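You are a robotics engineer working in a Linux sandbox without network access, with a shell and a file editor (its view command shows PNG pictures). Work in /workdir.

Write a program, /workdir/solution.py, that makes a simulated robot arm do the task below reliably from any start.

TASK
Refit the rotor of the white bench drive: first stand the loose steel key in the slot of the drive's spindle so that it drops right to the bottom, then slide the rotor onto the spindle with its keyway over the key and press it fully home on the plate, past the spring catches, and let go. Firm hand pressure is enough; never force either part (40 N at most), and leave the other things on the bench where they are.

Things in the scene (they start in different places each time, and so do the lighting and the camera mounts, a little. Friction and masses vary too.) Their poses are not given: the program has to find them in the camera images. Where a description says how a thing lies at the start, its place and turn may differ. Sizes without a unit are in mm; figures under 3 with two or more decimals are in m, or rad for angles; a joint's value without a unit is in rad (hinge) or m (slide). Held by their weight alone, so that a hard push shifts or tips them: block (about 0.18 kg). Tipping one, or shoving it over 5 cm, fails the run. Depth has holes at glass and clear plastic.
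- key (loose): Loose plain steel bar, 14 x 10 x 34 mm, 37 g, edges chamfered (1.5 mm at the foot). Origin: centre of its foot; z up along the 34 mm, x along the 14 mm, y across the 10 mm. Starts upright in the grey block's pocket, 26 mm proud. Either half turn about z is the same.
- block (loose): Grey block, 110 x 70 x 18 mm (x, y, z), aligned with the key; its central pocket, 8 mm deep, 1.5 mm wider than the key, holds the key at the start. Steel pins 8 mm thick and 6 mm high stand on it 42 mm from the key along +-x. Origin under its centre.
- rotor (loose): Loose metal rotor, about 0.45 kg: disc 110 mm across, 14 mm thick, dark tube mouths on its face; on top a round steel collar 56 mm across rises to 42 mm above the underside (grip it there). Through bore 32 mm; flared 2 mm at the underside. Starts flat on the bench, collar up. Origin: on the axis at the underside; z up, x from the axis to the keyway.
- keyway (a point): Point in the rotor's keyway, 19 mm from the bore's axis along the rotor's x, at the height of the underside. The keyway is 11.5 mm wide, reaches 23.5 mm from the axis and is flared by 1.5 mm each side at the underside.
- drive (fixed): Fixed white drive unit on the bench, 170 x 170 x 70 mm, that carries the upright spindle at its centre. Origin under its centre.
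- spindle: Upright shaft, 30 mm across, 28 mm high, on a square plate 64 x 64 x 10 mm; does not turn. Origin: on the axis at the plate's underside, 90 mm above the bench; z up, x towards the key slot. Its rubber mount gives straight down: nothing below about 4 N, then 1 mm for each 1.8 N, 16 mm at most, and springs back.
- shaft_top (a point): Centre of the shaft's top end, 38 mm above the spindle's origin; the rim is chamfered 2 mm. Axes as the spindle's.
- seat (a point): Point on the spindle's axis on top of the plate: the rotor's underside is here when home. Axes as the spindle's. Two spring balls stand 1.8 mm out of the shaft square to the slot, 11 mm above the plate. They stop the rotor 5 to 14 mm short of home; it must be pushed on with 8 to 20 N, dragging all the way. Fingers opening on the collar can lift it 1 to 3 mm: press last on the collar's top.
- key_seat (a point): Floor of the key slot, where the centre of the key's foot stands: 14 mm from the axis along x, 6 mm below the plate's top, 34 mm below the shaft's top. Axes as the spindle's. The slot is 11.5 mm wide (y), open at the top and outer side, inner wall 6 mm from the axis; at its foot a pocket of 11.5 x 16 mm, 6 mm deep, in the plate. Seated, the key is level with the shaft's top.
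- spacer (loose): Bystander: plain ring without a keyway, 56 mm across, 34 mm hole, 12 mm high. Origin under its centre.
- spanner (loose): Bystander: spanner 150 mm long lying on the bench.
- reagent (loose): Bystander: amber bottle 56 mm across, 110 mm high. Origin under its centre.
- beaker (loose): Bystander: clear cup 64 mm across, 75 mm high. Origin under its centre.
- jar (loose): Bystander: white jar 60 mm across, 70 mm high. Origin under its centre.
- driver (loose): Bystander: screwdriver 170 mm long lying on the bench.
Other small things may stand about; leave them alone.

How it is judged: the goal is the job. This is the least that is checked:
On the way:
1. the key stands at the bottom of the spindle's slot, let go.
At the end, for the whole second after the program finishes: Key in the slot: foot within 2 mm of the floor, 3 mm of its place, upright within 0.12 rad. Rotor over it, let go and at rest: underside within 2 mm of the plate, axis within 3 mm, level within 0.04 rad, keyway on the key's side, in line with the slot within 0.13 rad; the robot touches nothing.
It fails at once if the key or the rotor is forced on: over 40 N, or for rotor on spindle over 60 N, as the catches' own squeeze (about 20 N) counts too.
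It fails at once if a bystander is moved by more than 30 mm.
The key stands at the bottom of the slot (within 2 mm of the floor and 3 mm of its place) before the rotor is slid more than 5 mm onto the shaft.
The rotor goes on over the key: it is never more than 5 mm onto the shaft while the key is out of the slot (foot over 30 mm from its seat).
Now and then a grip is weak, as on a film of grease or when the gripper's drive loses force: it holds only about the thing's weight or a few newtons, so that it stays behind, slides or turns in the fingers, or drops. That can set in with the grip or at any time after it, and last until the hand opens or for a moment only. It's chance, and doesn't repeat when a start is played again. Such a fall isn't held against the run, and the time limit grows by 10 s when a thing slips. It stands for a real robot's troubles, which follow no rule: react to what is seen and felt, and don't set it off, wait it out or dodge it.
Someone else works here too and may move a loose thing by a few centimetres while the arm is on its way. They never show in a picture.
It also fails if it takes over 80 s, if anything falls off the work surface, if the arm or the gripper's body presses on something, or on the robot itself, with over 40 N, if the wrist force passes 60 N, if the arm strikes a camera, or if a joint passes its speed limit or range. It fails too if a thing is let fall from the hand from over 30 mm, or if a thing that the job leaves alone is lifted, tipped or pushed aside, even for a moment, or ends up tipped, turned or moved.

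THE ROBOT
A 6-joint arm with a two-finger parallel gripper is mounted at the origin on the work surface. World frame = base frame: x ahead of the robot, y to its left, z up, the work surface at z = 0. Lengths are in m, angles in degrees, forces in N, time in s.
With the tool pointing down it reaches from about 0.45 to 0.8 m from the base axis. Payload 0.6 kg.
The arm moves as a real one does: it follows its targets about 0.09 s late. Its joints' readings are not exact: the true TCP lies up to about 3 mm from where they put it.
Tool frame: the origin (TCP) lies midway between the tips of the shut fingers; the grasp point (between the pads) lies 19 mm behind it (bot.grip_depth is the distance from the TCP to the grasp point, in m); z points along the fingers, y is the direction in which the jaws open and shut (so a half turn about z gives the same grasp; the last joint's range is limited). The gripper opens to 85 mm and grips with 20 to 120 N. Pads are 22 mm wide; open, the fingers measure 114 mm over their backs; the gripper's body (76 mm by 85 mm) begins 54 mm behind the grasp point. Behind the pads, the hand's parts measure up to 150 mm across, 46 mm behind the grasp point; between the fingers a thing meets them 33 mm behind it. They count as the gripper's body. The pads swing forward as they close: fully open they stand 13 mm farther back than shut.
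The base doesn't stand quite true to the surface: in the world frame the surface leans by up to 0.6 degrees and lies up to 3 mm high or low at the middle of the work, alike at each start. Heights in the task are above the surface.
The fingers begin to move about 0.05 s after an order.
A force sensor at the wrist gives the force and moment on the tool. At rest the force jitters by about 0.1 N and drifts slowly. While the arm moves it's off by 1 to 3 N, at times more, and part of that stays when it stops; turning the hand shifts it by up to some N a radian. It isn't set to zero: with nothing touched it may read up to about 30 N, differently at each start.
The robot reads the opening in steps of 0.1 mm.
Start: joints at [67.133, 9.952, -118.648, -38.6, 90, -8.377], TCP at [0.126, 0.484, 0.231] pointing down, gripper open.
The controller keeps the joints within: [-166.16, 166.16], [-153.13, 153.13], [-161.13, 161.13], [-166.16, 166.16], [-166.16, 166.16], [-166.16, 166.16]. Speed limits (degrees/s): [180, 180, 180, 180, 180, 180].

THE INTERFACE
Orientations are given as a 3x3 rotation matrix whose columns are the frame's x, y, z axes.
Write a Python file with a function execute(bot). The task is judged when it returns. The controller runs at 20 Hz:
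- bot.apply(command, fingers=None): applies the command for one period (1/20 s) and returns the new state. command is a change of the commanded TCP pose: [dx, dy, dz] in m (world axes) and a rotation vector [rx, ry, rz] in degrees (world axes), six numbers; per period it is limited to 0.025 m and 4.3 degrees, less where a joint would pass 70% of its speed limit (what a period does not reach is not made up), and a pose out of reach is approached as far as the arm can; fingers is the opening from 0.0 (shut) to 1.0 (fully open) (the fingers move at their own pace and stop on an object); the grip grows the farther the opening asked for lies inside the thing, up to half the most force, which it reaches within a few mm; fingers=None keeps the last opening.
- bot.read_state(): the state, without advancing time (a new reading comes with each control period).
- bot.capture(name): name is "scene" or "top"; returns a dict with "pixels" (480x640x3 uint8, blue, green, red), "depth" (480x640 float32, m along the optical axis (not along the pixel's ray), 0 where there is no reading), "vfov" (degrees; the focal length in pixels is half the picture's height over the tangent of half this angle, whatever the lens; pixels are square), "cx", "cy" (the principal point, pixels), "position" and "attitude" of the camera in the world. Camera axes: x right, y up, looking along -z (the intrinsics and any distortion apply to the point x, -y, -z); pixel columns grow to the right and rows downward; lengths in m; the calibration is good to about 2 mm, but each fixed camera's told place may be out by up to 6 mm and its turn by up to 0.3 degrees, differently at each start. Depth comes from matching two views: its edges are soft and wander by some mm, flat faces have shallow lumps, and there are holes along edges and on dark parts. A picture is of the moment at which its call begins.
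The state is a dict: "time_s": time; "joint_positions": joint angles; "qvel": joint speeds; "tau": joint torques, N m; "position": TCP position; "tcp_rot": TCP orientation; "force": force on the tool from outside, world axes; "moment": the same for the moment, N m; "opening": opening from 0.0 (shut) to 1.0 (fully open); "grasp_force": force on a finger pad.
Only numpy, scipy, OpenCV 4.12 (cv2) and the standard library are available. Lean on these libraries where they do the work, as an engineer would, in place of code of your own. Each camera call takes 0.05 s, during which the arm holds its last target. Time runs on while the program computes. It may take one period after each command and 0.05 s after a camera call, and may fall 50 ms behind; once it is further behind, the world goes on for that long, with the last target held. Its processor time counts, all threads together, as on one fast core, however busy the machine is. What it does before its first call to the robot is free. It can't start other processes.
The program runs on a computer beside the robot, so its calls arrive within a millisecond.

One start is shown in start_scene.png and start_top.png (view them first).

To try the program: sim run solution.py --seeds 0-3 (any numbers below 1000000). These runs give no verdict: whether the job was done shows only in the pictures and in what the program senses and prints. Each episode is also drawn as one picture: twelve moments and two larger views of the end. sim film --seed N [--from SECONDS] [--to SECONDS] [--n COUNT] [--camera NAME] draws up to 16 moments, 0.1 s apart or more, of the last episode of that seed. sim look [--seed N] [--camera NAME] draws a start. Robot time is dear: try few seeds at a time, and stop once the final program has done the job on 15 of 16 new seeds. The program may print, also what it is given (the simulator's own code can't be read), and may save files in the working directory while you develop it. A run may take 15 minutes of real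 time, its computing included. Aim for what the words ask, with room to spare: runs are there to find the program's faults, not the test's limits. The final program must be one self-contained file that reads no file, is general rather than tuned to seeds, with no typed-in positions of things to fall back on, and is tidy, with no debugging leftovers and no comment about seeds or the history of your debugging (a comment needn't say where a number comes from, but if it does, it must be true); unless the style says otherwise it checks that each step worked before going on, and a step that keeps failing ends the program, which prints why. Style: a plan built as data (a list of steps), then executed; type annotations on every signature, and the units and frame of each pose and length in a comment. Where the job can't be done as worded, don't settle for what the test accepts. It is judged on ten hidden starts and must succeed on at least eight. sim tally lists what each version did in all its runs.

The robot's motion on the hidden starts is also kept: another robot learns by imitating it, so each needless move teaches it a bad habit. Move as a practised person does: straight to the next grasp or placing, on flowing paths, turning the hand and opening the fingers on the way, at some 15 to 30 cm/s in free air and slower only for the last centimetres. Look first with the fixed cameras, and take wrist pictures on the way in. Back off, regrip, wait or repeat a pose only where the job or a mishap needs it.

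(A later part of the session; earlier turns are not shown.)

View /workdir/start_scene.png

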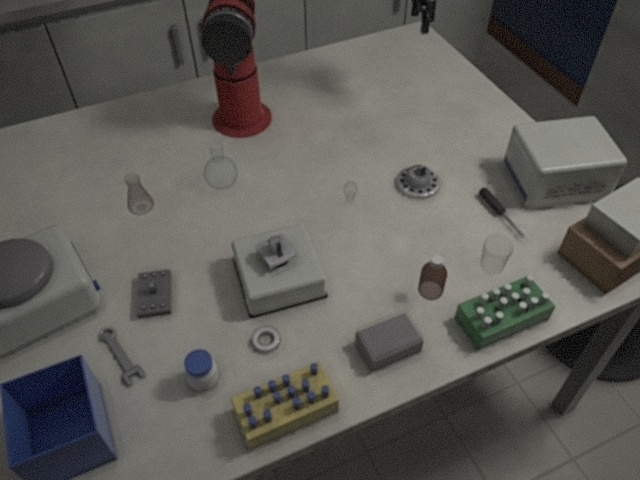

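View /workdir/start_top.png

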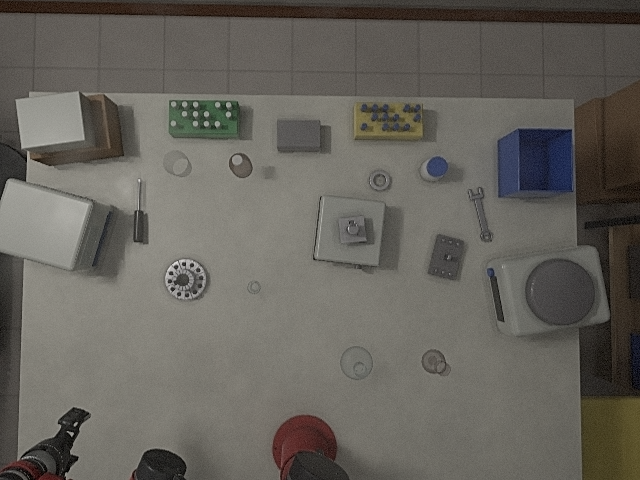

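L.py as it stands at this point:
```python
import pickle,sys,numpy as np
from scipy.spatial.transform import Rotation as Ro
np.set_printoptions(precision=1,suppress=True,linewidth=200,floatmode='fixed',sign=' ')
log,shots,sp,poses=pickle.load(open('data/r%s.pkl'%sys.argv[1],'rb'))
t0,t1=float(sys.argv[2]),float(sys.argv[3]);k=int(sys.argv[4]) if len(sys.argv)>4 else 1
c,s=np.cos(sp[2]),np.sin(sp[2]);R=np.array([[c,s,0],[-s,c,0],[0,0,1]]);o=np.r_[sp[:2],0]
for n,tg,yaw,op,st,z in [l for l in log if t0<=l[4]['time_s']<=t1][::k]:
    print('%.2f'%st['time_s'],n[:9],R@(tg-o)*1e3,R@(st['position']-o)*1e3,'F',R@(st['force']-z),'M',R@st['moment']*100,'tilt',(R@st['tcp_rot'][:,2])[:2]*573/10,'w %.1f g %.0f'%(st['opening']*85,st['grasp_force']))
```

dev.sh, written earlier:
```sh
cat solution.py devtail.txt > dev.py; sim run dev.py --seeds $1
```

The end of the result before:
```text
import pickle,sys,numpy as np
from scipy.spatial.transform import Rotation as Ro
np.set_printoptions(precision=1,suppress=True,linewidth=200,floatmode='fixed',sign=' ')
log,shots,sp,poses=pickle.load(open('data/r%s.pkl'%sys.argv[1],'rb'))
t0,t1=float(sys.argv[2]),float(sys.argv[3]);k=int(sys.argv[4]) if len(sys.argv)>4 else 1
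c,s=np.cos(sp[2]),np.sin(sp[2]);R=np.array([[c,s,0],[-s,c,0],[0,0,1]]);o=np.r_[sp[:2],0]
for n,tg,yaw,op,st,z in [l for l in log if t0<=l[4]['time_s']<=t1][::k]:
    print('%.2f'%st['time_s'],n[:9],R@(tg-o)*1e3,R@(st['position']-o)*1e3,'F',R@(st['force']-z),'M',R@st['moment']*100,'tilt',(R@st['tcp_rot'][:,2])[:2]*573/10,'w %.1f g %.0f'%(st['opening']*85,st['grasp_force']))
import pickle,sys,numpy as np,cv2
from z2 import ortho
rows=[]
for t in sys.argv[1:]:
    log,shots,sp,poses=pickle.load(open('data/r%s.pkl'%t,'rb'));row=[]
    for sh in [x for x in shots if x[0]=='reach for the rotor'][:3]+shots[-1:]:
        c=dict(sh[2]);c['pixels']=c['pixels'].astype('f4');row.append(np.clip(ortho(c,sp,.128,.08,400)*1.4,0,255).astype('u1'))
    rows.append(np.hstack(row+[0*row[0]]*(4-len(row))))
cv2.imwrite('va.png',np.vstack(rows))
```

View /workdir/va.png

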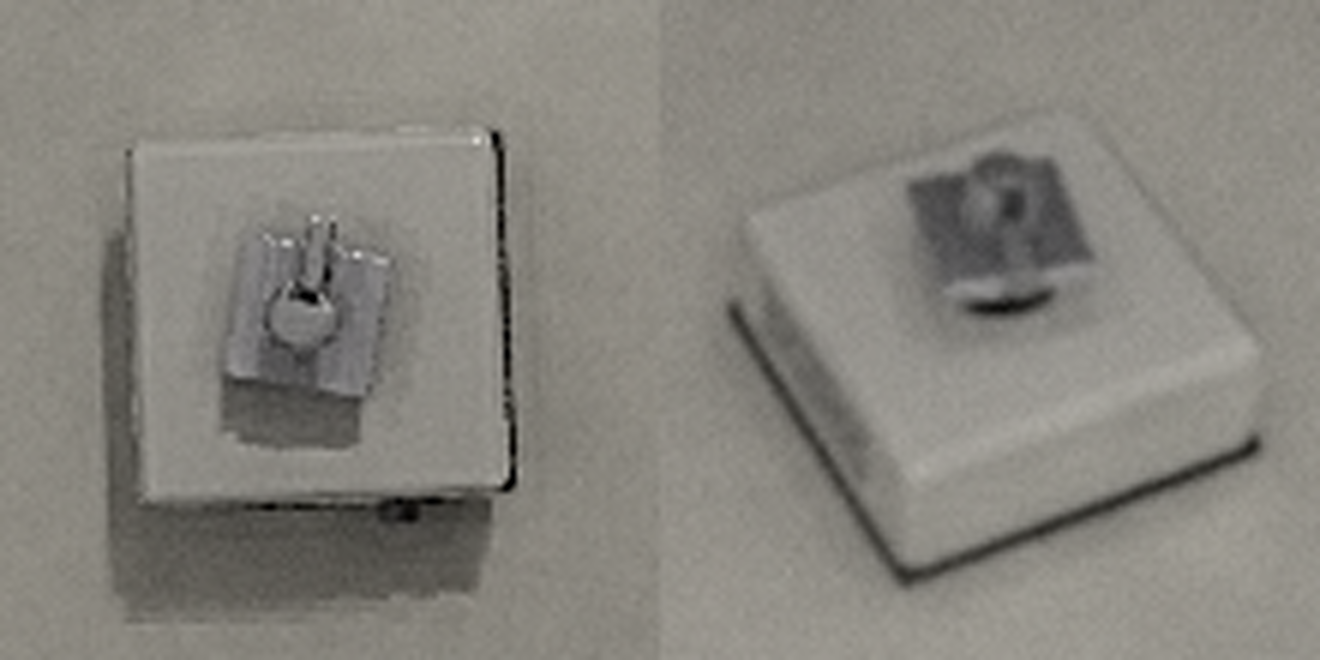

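```bash
cd /workdir && sh dev.sh 207
```

```text
seed 207: ran (20.45 s)
  peaks (forces smoothed over 0.04 s; joint_speed as a share of its limit): {'wrist_N': 21.27, 'joint_speed': 0.29}; upsets: ['rotor was moved 16 mm at 8.9 s']
  printed:
     0.00 survey             p[124.9 482.5 227.3] yaw75 F[0. 0. 0.] w85.0 g0 off[0. 0. 0. 0.] lift0.0
     2.75 pick the key       p[433.4 394.7  31.2] yaw-4 F[0.1 0.2 0.3] w8.0 g59 off[-7.  -2.  -0.1  0.6] lift0.0
     6.55 enter the slot     p[524.9 106.7 132.3] yaw-10 F[0.2 0.2 0.1] w8.0 g59 off[-6.7 -1.5  0.7  1.7] lift3.3
     7.80 drop the key       p[523.4 107.3 133.4] yaw-10 F[ 0.3 -0.2  0.4] w1.0 g0 off[-6.7 -1.5  0.7  1.7] lift3.3
    10.90 reach for the rotor p[ 583.2 -314.6   22.4] yaw0 F[ 0.1  0.  -0.7] w78.0 g0 off[-6.4 -1.6  0.3  2.4] lift3.3
    10.90 check the key      p[ 583.2 -314.6   22.4] yaw0 F[ 0.1  0.  -0.7] w78.0 g0 off[-6.4 -1.6  0.3  2.4] lift3.3
    11.40 grip the rotor     p[ 584.2 -315.6   22.1] yaw0 F[ 0.2 -0.3  2.3] w53.8 g64 off[-6.4 -1.6  0.3  2.4] lift3.3
          slide True shift 0.5 -0.6 depth 18.7 shade -0.47 [-0.08 -0.05 -0.05]
    15.50 thread the rotor   p[512.  108.4 128.1] yaw125 F[-3.6 -2.5  7.4] w53.8 g65 off[-6.4 -1.6  0.3  2.4] lift3.3
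    16.55 release the rotor  p[511.8 108.5 163.1] yaw125 F[ 0.2  0.1 -0.1] w44.3 g0 off[-6.4 -1.6  0.3  2.4] lift3.3
          short -0.8 at 25.7 N
    18.05 press home         p[512.7 108.3 130.2] yaw125 F[-2.1  0.1 21.3] w38.1 g11 off[-6.4 -1.6  0.3  2.4] lift3.3
    19.05 withdraw           p[511.9 108.3 183.1] yaw125 F[ 0.3 -0.3  0.3] w37.9 g0 off[-6.4 -1.6  0.3  2.4] lift3.3
    The key is seated and the rotor is home.
    WEAK [] [] 0
    tag 74514
seed 207 drawn, picture: /workdir/pics/film_86_207.png
1 run
```

```bash
cd /workdir && grep -l "seed 207" /tmp/bash_jobs.*/*/stdout | head; f=$(grep -l "seed 206: " /tmp/bash_jobs.*/*/stdout | head -1); cat $f; grep -h "upsets" /tmp/bash_jobs.*/*/stdout | grep -v "moved" | sort | uniq | head -20; python3 L.py 74514 4.6 8.3
```

```text
4.60 enter the [  17.7   10.2  176.6] [  11.7   21.3  181.5] F [ 1.1 -1.1 -0.5] M [-29.8 -10.7   6.4] tilt [ 0.2  0.1] w 8.0 g 59
4.65 enter the [  19.8    6.0  174.7] [  15.5   13.7  179.8] F [ 0.1 -0.8 -0.7] M [-29.9  -9.8   6.3] tilt [ 0.2  0.0] w 8.0 g 59
4.70 enter the [  21.1    3.5  172.6] [  17.9    9.5  177.9] F [ 0.2  0.5 -0.3] M [-14.6  -2.3   6.5] tilt [ 0.1  0.1] w 8.0 g 59
4.75 enter the [  21.5    2.7  169.6] [  20.2    5.5  175.7] F [ 0.3 -0.5 -0.3] M [-26.4  -7.3   7.1] tilt [ 0.2  0.0] w 8.0 g 59
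4.80 enter the [  21.5    2.7  166.1] [  21.3    3.7  173.0] F [ 0.0  0.1  0.2] M [-22.9  -5.5   7.3] tilt [ 0.2  0.0] w 8.0 g 59
4.85 enter the [  21.5    2.7  163.1] [  21.5    3.4  169.5] F [ 0.1  0.5 -1.0] M [-18.0  -5.0   7.4] tilt [ 0.1  0.0] w 8.0 g 59
4.90 enter the [  21.5    2.7  160.3] [  21.2    3.3  165.6] F [-0.3  0.3 -0.9] M [-17.2  -3.8   7.1] tilt [ 0.0  0.0] w 8.0 g 59
4.95 enter the [  21.5    2.7  158.4] [  20.8    3.3  162.0] F [-0.5  0.0 -1.3] M [-16.2  -1.8   8.4] tilt [-0.1  0.0] w 8.0 g 59
5.00 enter the [  21.5    2.7  157.8] [  20.7    3.1  159.2] F [-0.2  0.1 -0.9] M [-18.0  -4.9   7.2] tilt [-0.1 -0.0] w 8.0 g 59
5.05 enter the [  21.5    2.7  156.4] [  20.6    3.1  157.5] F [-0.1  0.3 -1.0] M [-18.1  -2.0   6.7] tilt [-0.1 -0.0] w 8.0 g 59
5.10 enter the [  21.5    2.7  155.0] [  21.1    3.4  157.0] F [-0.1  0.5 -0.3] M [-17.2  -3.7   7.0] tilt [-0.0  0.0] w 8.0 g 59
5.15 enter the [  21.5    2.7  154.4] [  21.7    3.4  156.4] F [ 0.8  0.5  0.1] M [-17.8  -5.1   6.1] tilt [ 0.1  0.0] w 8.0 g 59
5.20 enter the [  21.5    2.7  153.1] [  21.6    3.2  155.2] F [ 0.2 -0.3  0.2] M [-17.5  -3.7   6.6] tilt [ 0.0  0.0] w 8.0 g 59
5.25 enter the [  21.5    2.7  151.9] [  21.5    3.1  154.1] F [ 0.4 -0.1  0.0] M [-17.7  -1.8   7.5] tilt [ 0.0  0.0] w 8.0 g 59
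5.30 enter the [  21.5    2.7  150.6] [  21.7    3.1  153.0] F [-0.3  0.2  0.6] M [-17.1  -1.5   6.9] tilt [ 0.0  0.0] w 8.0 g 59
5.35 enter the [  21.5    2.7  149.4] [  21.7    3.0  151.8] F [-0.0  0.3  0.3] M [-16.2  -3.3   6.2] tilt [ 0.0  0.0] w 8.0 g 59
5.40 enter the [  21.5    2.7  148.1] [  21.6    2.9  150.4] F [ 0.2 -0.1  0.5] M [-17.3  -3.3   6.7] tilt [ 0.0  0.0] w 8.0 g 59
5.45 enter the [  21.5    2.7  146.9] [  21.6    2.8  149.0] F [ 0.1  0.0  0.2] M [-16.3  -3.5   6.8] tilt [ 0.0  0.0] w 8.0 g 59
5.50 enter the [  21.5    2.7  145.6] [  21.6    2.8  147.8] F [-0.3 -0.6  0.5] M [-16.7  -2.5   5.4] tilt [ 0.0  0.0] w 8.0 g 59
5.55 enter the [  21.5    2.7  144.4] [  21.6    2.8  146.5] F [ 0.1 -0.6  0.4] M [-18.2  -4.4   6.0] tilt [ 0.0  0.0] w 8.0 g 59
5.60 enter the [  21.5    2.7  143.1] [  21.6    2.8  145.3] F [-0.1 -0.1  0.5] M [-16.3  -3.8   6.6] tilt [ 0.0  0.0] w 8.0 g 59
5.65 enter the [  21.5    2.7  141.9] [  21.6    2.8  144.0] F [-0.0  0.3  0.3] M [-16.4  -4.0   5.9] tilt [ 0.0  0.0] w 8.0 g 59
5.70 enter the [  21.5    2.7  140.6] [  21.6    2.8  142.7] F [-0.1  0.1  0.2] M [-17.0  -4.2   6.4] tilt [ 0.0  0.0] w 8.0 g 59
5.75 enter the [  21.5    2.7  139.4] [  21.6    2.8  141.5] F [ 0.6  0.0  0.1] M [-17.7  -3.3   6.2] tilt [ 0.0  0.0] w 8.0 g 59
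5.80 enter the [  21.5    2.7  138.1] [  21.6    2.8  140.2] F [ 0.4 -0.2  0.2] M [-17.5  -2.4   7.0] tilt [ 0.0  0.0] w 8.0 g 59
5.85 enter the [  21.5    2.7  136.9] [  21.6    2.8  139.0] F [ 0.5  0.2  0.3] M [-16.0  -4.1   8.0] tilt [ 0.0  0.0] w 8.0 g 59
5.90 enter the [  21.5    2.7  135.6] [  21.6    2.7  137.7] F [ 0.2  0.1  0.2] M [-16.9  -1.8   7.9] tilt [ 0.0  0.0] w 8.0 g 59
5.95 enter the [  21.5    2.7  134.4] [  21.6    2.7  136.5] F [ 0.2  0.1 -0.0] M [-17.7  -2.7   5.7] tilt [ 0.0  0.0] w 8.0 g 59
6.00 enter the [  21.5    2.7  133.1] [  21.6    2.7  135.2] F [ 0.4  0.0  0.0] M [-16.5  -3.3   5.8] tilt [ 0.0  0.0] w 8.0 g 59
6.05 enter the [  21.5    2.7  131.9] [  21.6    2.7  134.0] F [ 0.4 -0.1 -0.0] M [-17.3  -3.5   6.0] tilt [ 0.0  0.0] w 8.0 g 59
6.10 enter the [  21.5    2.7  130.6] [  21.6    2.7  132.7] F [-0.3 -0.2  0.0] M [-17.1  -3.3   7.0] tilt [ 0.0  0.0] w 8.0 g 59
6.15 enter the [  21.5    2.7  129.9] [  21.6    2.7  131.5] F [-0.1  0.2 -0.0] M [-17.0  -4.6   6.9] tilt [ 0.0  0.0] w 8.0 g 59
6.20 enter the [  21.5    2.7  129.1] [  21.5    2.7  130.3] F [ 0.1 -0.4  0.9] M [-16.8  -3.0   6.9] tilt [-0.0 -0.0] w 8.0 g 60
6.25 enter the [  21.5    2.7  128.4] [  21.7    2.7  130.1] F [-4.0 -1.2  5.2] M [-43.1  83.1   5.3] tilt [ 0.0  0.0] w 8.0 g 62
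6.30 enter the [  21.5    2.7  129.1] [  21.7    2.7  129.4] F [-3.4 -1.2  5.4] M [-41.2  72.8   6.0] tilt [ 0.1 -0.0] w 8.0 g 62
6.35 enter the [  21.5    2.7  130.8] [  21.7    2.7  129.3] F [-3.3 -1.0  5.3] M [-34.5  75.3   3.9] tilt [ 0.0  0.0] w 8.0 g 62
6.40 enter the [  21.5    2.7  132.5] [  21.6    2.7  129.8] F [-0.8 -0.2  3.9] M [-27.3  23.1   4.8] tilt [ 0.0 -0.0] w 8.0 g 62
6.45 enter the [  21.5    2.7  133.2] [  21.4    2.5  130.8] F [ 0.5 -0.4  0.1] M [-21.3  -5.7   6.3] tilt [-0.0 -0.0] w 8.0 g 59
6.50 enter the [  21.5    2.7  133.2] [  20.8    2.5  131.4] F [-0.3 -0.0 -0.1] M [-16.5  -1.6   6.7] tilt [-0.1 -0.0] w 8.0 g 59
6.55 enter the [  21.5    2.7  133.2] [  21.0    2.5  132.3] F [ 0.1  0.3  0.1] M [-16.2  -2.5   6.9] tilt [-0.1 -0.0] w 8.0 g 59
6.60 drop the  [  21.0    2.7  133.2] [  21.3    2.5  132.7] F [ 0.6 -0.2  0.5] M [-16.8  -5.3   6.8] tilt [-0.0 -0.0] w 8.0 g 59
6.65 drop the  [  20.5    2.7  133.2] [  21.1    2.5  132.8] F [ 0.2  0.1 -0.1] M [-17.6  -2.9   6.4] tilt [-0.1 -0.0] w 8.0 g 59
6.70 drop the  [  20.0    2.7  133.2] [  21.1    2.5  133.0] F [ 0.2  0.2  0.2] M [-16.0  -4.4   6.4] tilt [-0.0 -0.0] w 8.0 g 59
6.75 drop the  [  19.5    2.7  133.2] [  20.7    2.4  133.2] F [ 0.1 -0.2  0.3] M [-17.4  -2.9   5.4] tilt [-0.0 -0.0] w 8.0 g 59
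6.80 drop the  [  19.0    2.7  133.2] [  20.1    2.3  133.1] F [ 0.0  0.0  0.0] M [-16.9  -3.7   7.0] tilt [-0.0 -0.0] w 8.0 g 59
6.85 drop the  [  18.5    2.7  133.2] [  19.5    2.2  133.0] F [-0.2  0.2  0.1] M [-16.8  -2.5   7.2] tilt [-0.1 -0.0] w 8.0 g 59
6.90 drop the  [  18.0    2.7  133.2] [  19.0    2.2  133.2] F [-0.1 -0.1  0.3] M [-18.0  -3.2   6.4] tilt [-0.0 -0.0] w 8.0 g 59
6.95 drop the  [  17.5    2.7  133.2] [  18.6    2.3  133.2] F [ 0.1 -0.2  0.3] M [-16.9  -3.4   6.4] tilt [-0.0 -0.0] w 8.0 g 59
7.00 drop the  [  17.0    2.7  133.2] [  18.4    2.3  133.5] F [ 1.6  0.1 -0.2] M [-16.1 -35.4   6.8] tilt [ 0.0 -0.0] w 8.0 g 59
7.05 drop the  [  19.1    2.7  133.2] [  18.4    2.3  133.9] F [ 2.5 -0.4 -0.2] M [-21.6 -56.7   6.4] tilt [ 0.1 -0.0] w 8.0 g 59
7.10 drop the  [  19.4    2.7  133.2] [  18.4    2.5  133.9] F [ 0.5  0.0  0.4] M [-18.4 -11.8   6.3] tilt [ 0.1  0.0] w 8.0 g 59
7.15 drop the  [  19.5    2.7  133.2] [  18.7    2.6  133.6] F [ 0.1 -0.3  0.1] M [-17.4  -3.0   7.5] tilt [ 0.0  0.0] w 8.0 g 59
7.20 drop the  [  19.5    2.7  133.2] [  19.0    2.6  133.6] F [ 0.1 -0.1  0.2] M [-18.1  -5.0   6.9] tilt [ 0.0 -0.0] w 8.0 g 59
7.25 drop the  [  19.5    2.7  133.2] [  19.2    2.7  133.7] F [ 0.2 -0.3  0.1] M [-16.3  -3.4   7.8] tilt [ 0.0  0.0] w 8.0 g 59
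7.30 drop the  [  19.5    2.7  133.2] [  19.3    2.8  133.6] F [ 0.1 -0.1  0.1] M [-16.9  -3.8   8.0] tilt [ 0.0  0.0] w 8.0 g 59
7.35 drop the  [  19.5    2.7  133.2] [  19.3    2.7  133.5] F [ 0.3 -0.1  0.3] M [-17.8  -3.5   6.5] tilt [ 0.0 -0.0] w 9.0 g 26
7.40 drop the  [  19.5    2.7  133.2] [  19.3    2.8  133.5] F [ 0.1 -0.1  0.3] M [-17.1  -3.9   7.1] tilt [ 0.0 -0.0] w 11.9 g 0
7.45 drop the  [  19.5    2.7  133.2] [  19.5    2.8  133.6] F [ 0.3 -0.2  0.6] M [-16.5  -3.4   5.9] tilt [ 0.0  0.0] w 14.8 g 0
7.50 drop the  [  19.5    2.7  133.2] [  19.5    2.8  133.6] F [ 0.2 -0.1  0.4] M [-19.4  -3.3   6.8] tilt [ 0.0  0.0] w 15.0 g 0
7.55 drop the  [  19.5    2.7  133.2] [  19.5    2.8  133.5] F [ 0.1 -0.2  0.6] M [-17.3  -3.8   7.6] tilt [ 0.0 -0.0] w 15.0 g 0
7.60 drop the  [  19.5    2.7  133.2] [  19.4    2.8  133.4] F [-0.0 -0.0  0.5] M [-16.9  -1.7   6.9] tilt [ 0.0  0.0] w 10.8 g 0
7.65 drop the  [  19.5    2.7  133.2] [  19.4    2.8  133.4] F [-0.0 -0.3  0.4] M [-18.2  -2.1   7.2] tilt [ 0.0  0.0] w 6.1 g 0
7.70 drop the  [  19.5    2.7  133.2] [  19.4    2.8  133.4] F [-0.1 -0.2  0.6] M [-16.0  -3.6   6.4] tilt [ 0.0  0.0] w 1.5 g 0
7.75 drop the  [  19.5    2.7  133.2] [  19.4    2.8  133.4] F [-0.0 -0.2  0.6] M [-17.7  -2.7   6.4] tilt [ 0.0  0.0] w 1.0 g 0
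7.80 drop the  [  19.5    2.7  133.2] [  19.5    2.8  133.4] F [ 0.3 -0.2  0.4] M [-17.1  -3.3   7.0] tilt [ 0.0  0.0] w 1.0 g 0
7.85 reach for [  19.5    2.7  134.5] [  19.4    2.8  133.3] F [-0.1 -0.0  0.1] M [-15.6  -3.4   7.3] tilt [-0.0 -0.0] w 1.0 g 0
7.90 reach for [  19.5    2.7  136.3] [  19.1    2.7  133.2] F [ 0.1 -0.1 -0.0] M [-16.6  -5.1   6.5] tilt [-0.1 -0.0] w 1.7 g 0
7.95 reach for [  19.5    2.7  139.9] [  18.5    2.5  133.7] F [ 0.3 -0.1 -0.8] M [-17.5  -3.4   6.5] tilt [-0.2 -0.1] w 1.9 g 0
8.00 reach for [  19.6    2.0  143.6] [  18.2    2.4  136.0] F [-0.6 -0.0 -0.9] M [-15.7  -2.8   6.2] tilt [-0.3 -0.1] w 2.5 g 0
8.05 reach for [ 20.3  -0.2 146.3] [  18.8    2.3  140.1] F [-0.4 -0.1 -0.2] M [-13.3  -0.8   7.1] tilt [-0.2 -0.0] w 3.1 g 0
8.10 reach for [ 21.5  -4.4 148.8] [  20.1    1.5  144.7] F [-0.4  1.5  0.4] M [-9.5 -3.0  6.4] tilt [ 0.0  0.0] w 3.8 g 0
8.15 reach for [ 23.2 -10.3 151.1] [ 21.3  -1.4 148.1] F [ 0.3  1.3  1.1] M [-9.0 -2.6  5.7] tilt [ 0.1  0.1] w 4.8 g 0
8.20 reach for [ 25.3 -17.8 153.0] [ 22.5  -6.4 150.3] F [ 0.4  0.9 -0.1] M [-11.4  -0.9   6.0] tilt [ 0.1  0.0] w 6.5 g 0
8.25 reach for [ 27.9 -26.8 154.7] [ 24.1 -13.0 152.1] F [ 0.1  0.8 -0.6] M [-10.7  -0.7   6.8] tilt [ 0.0  0.0] w 9.0 g 0
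8.30 reach for [ 30.9 -37.3 156.1] [ 26.4 -21.2 153.9] F [-0.5  0.4  0.0] M [-13.3  -2.4   6.1] tilt [ 0.0  0.0] w 12.1 g 0
```

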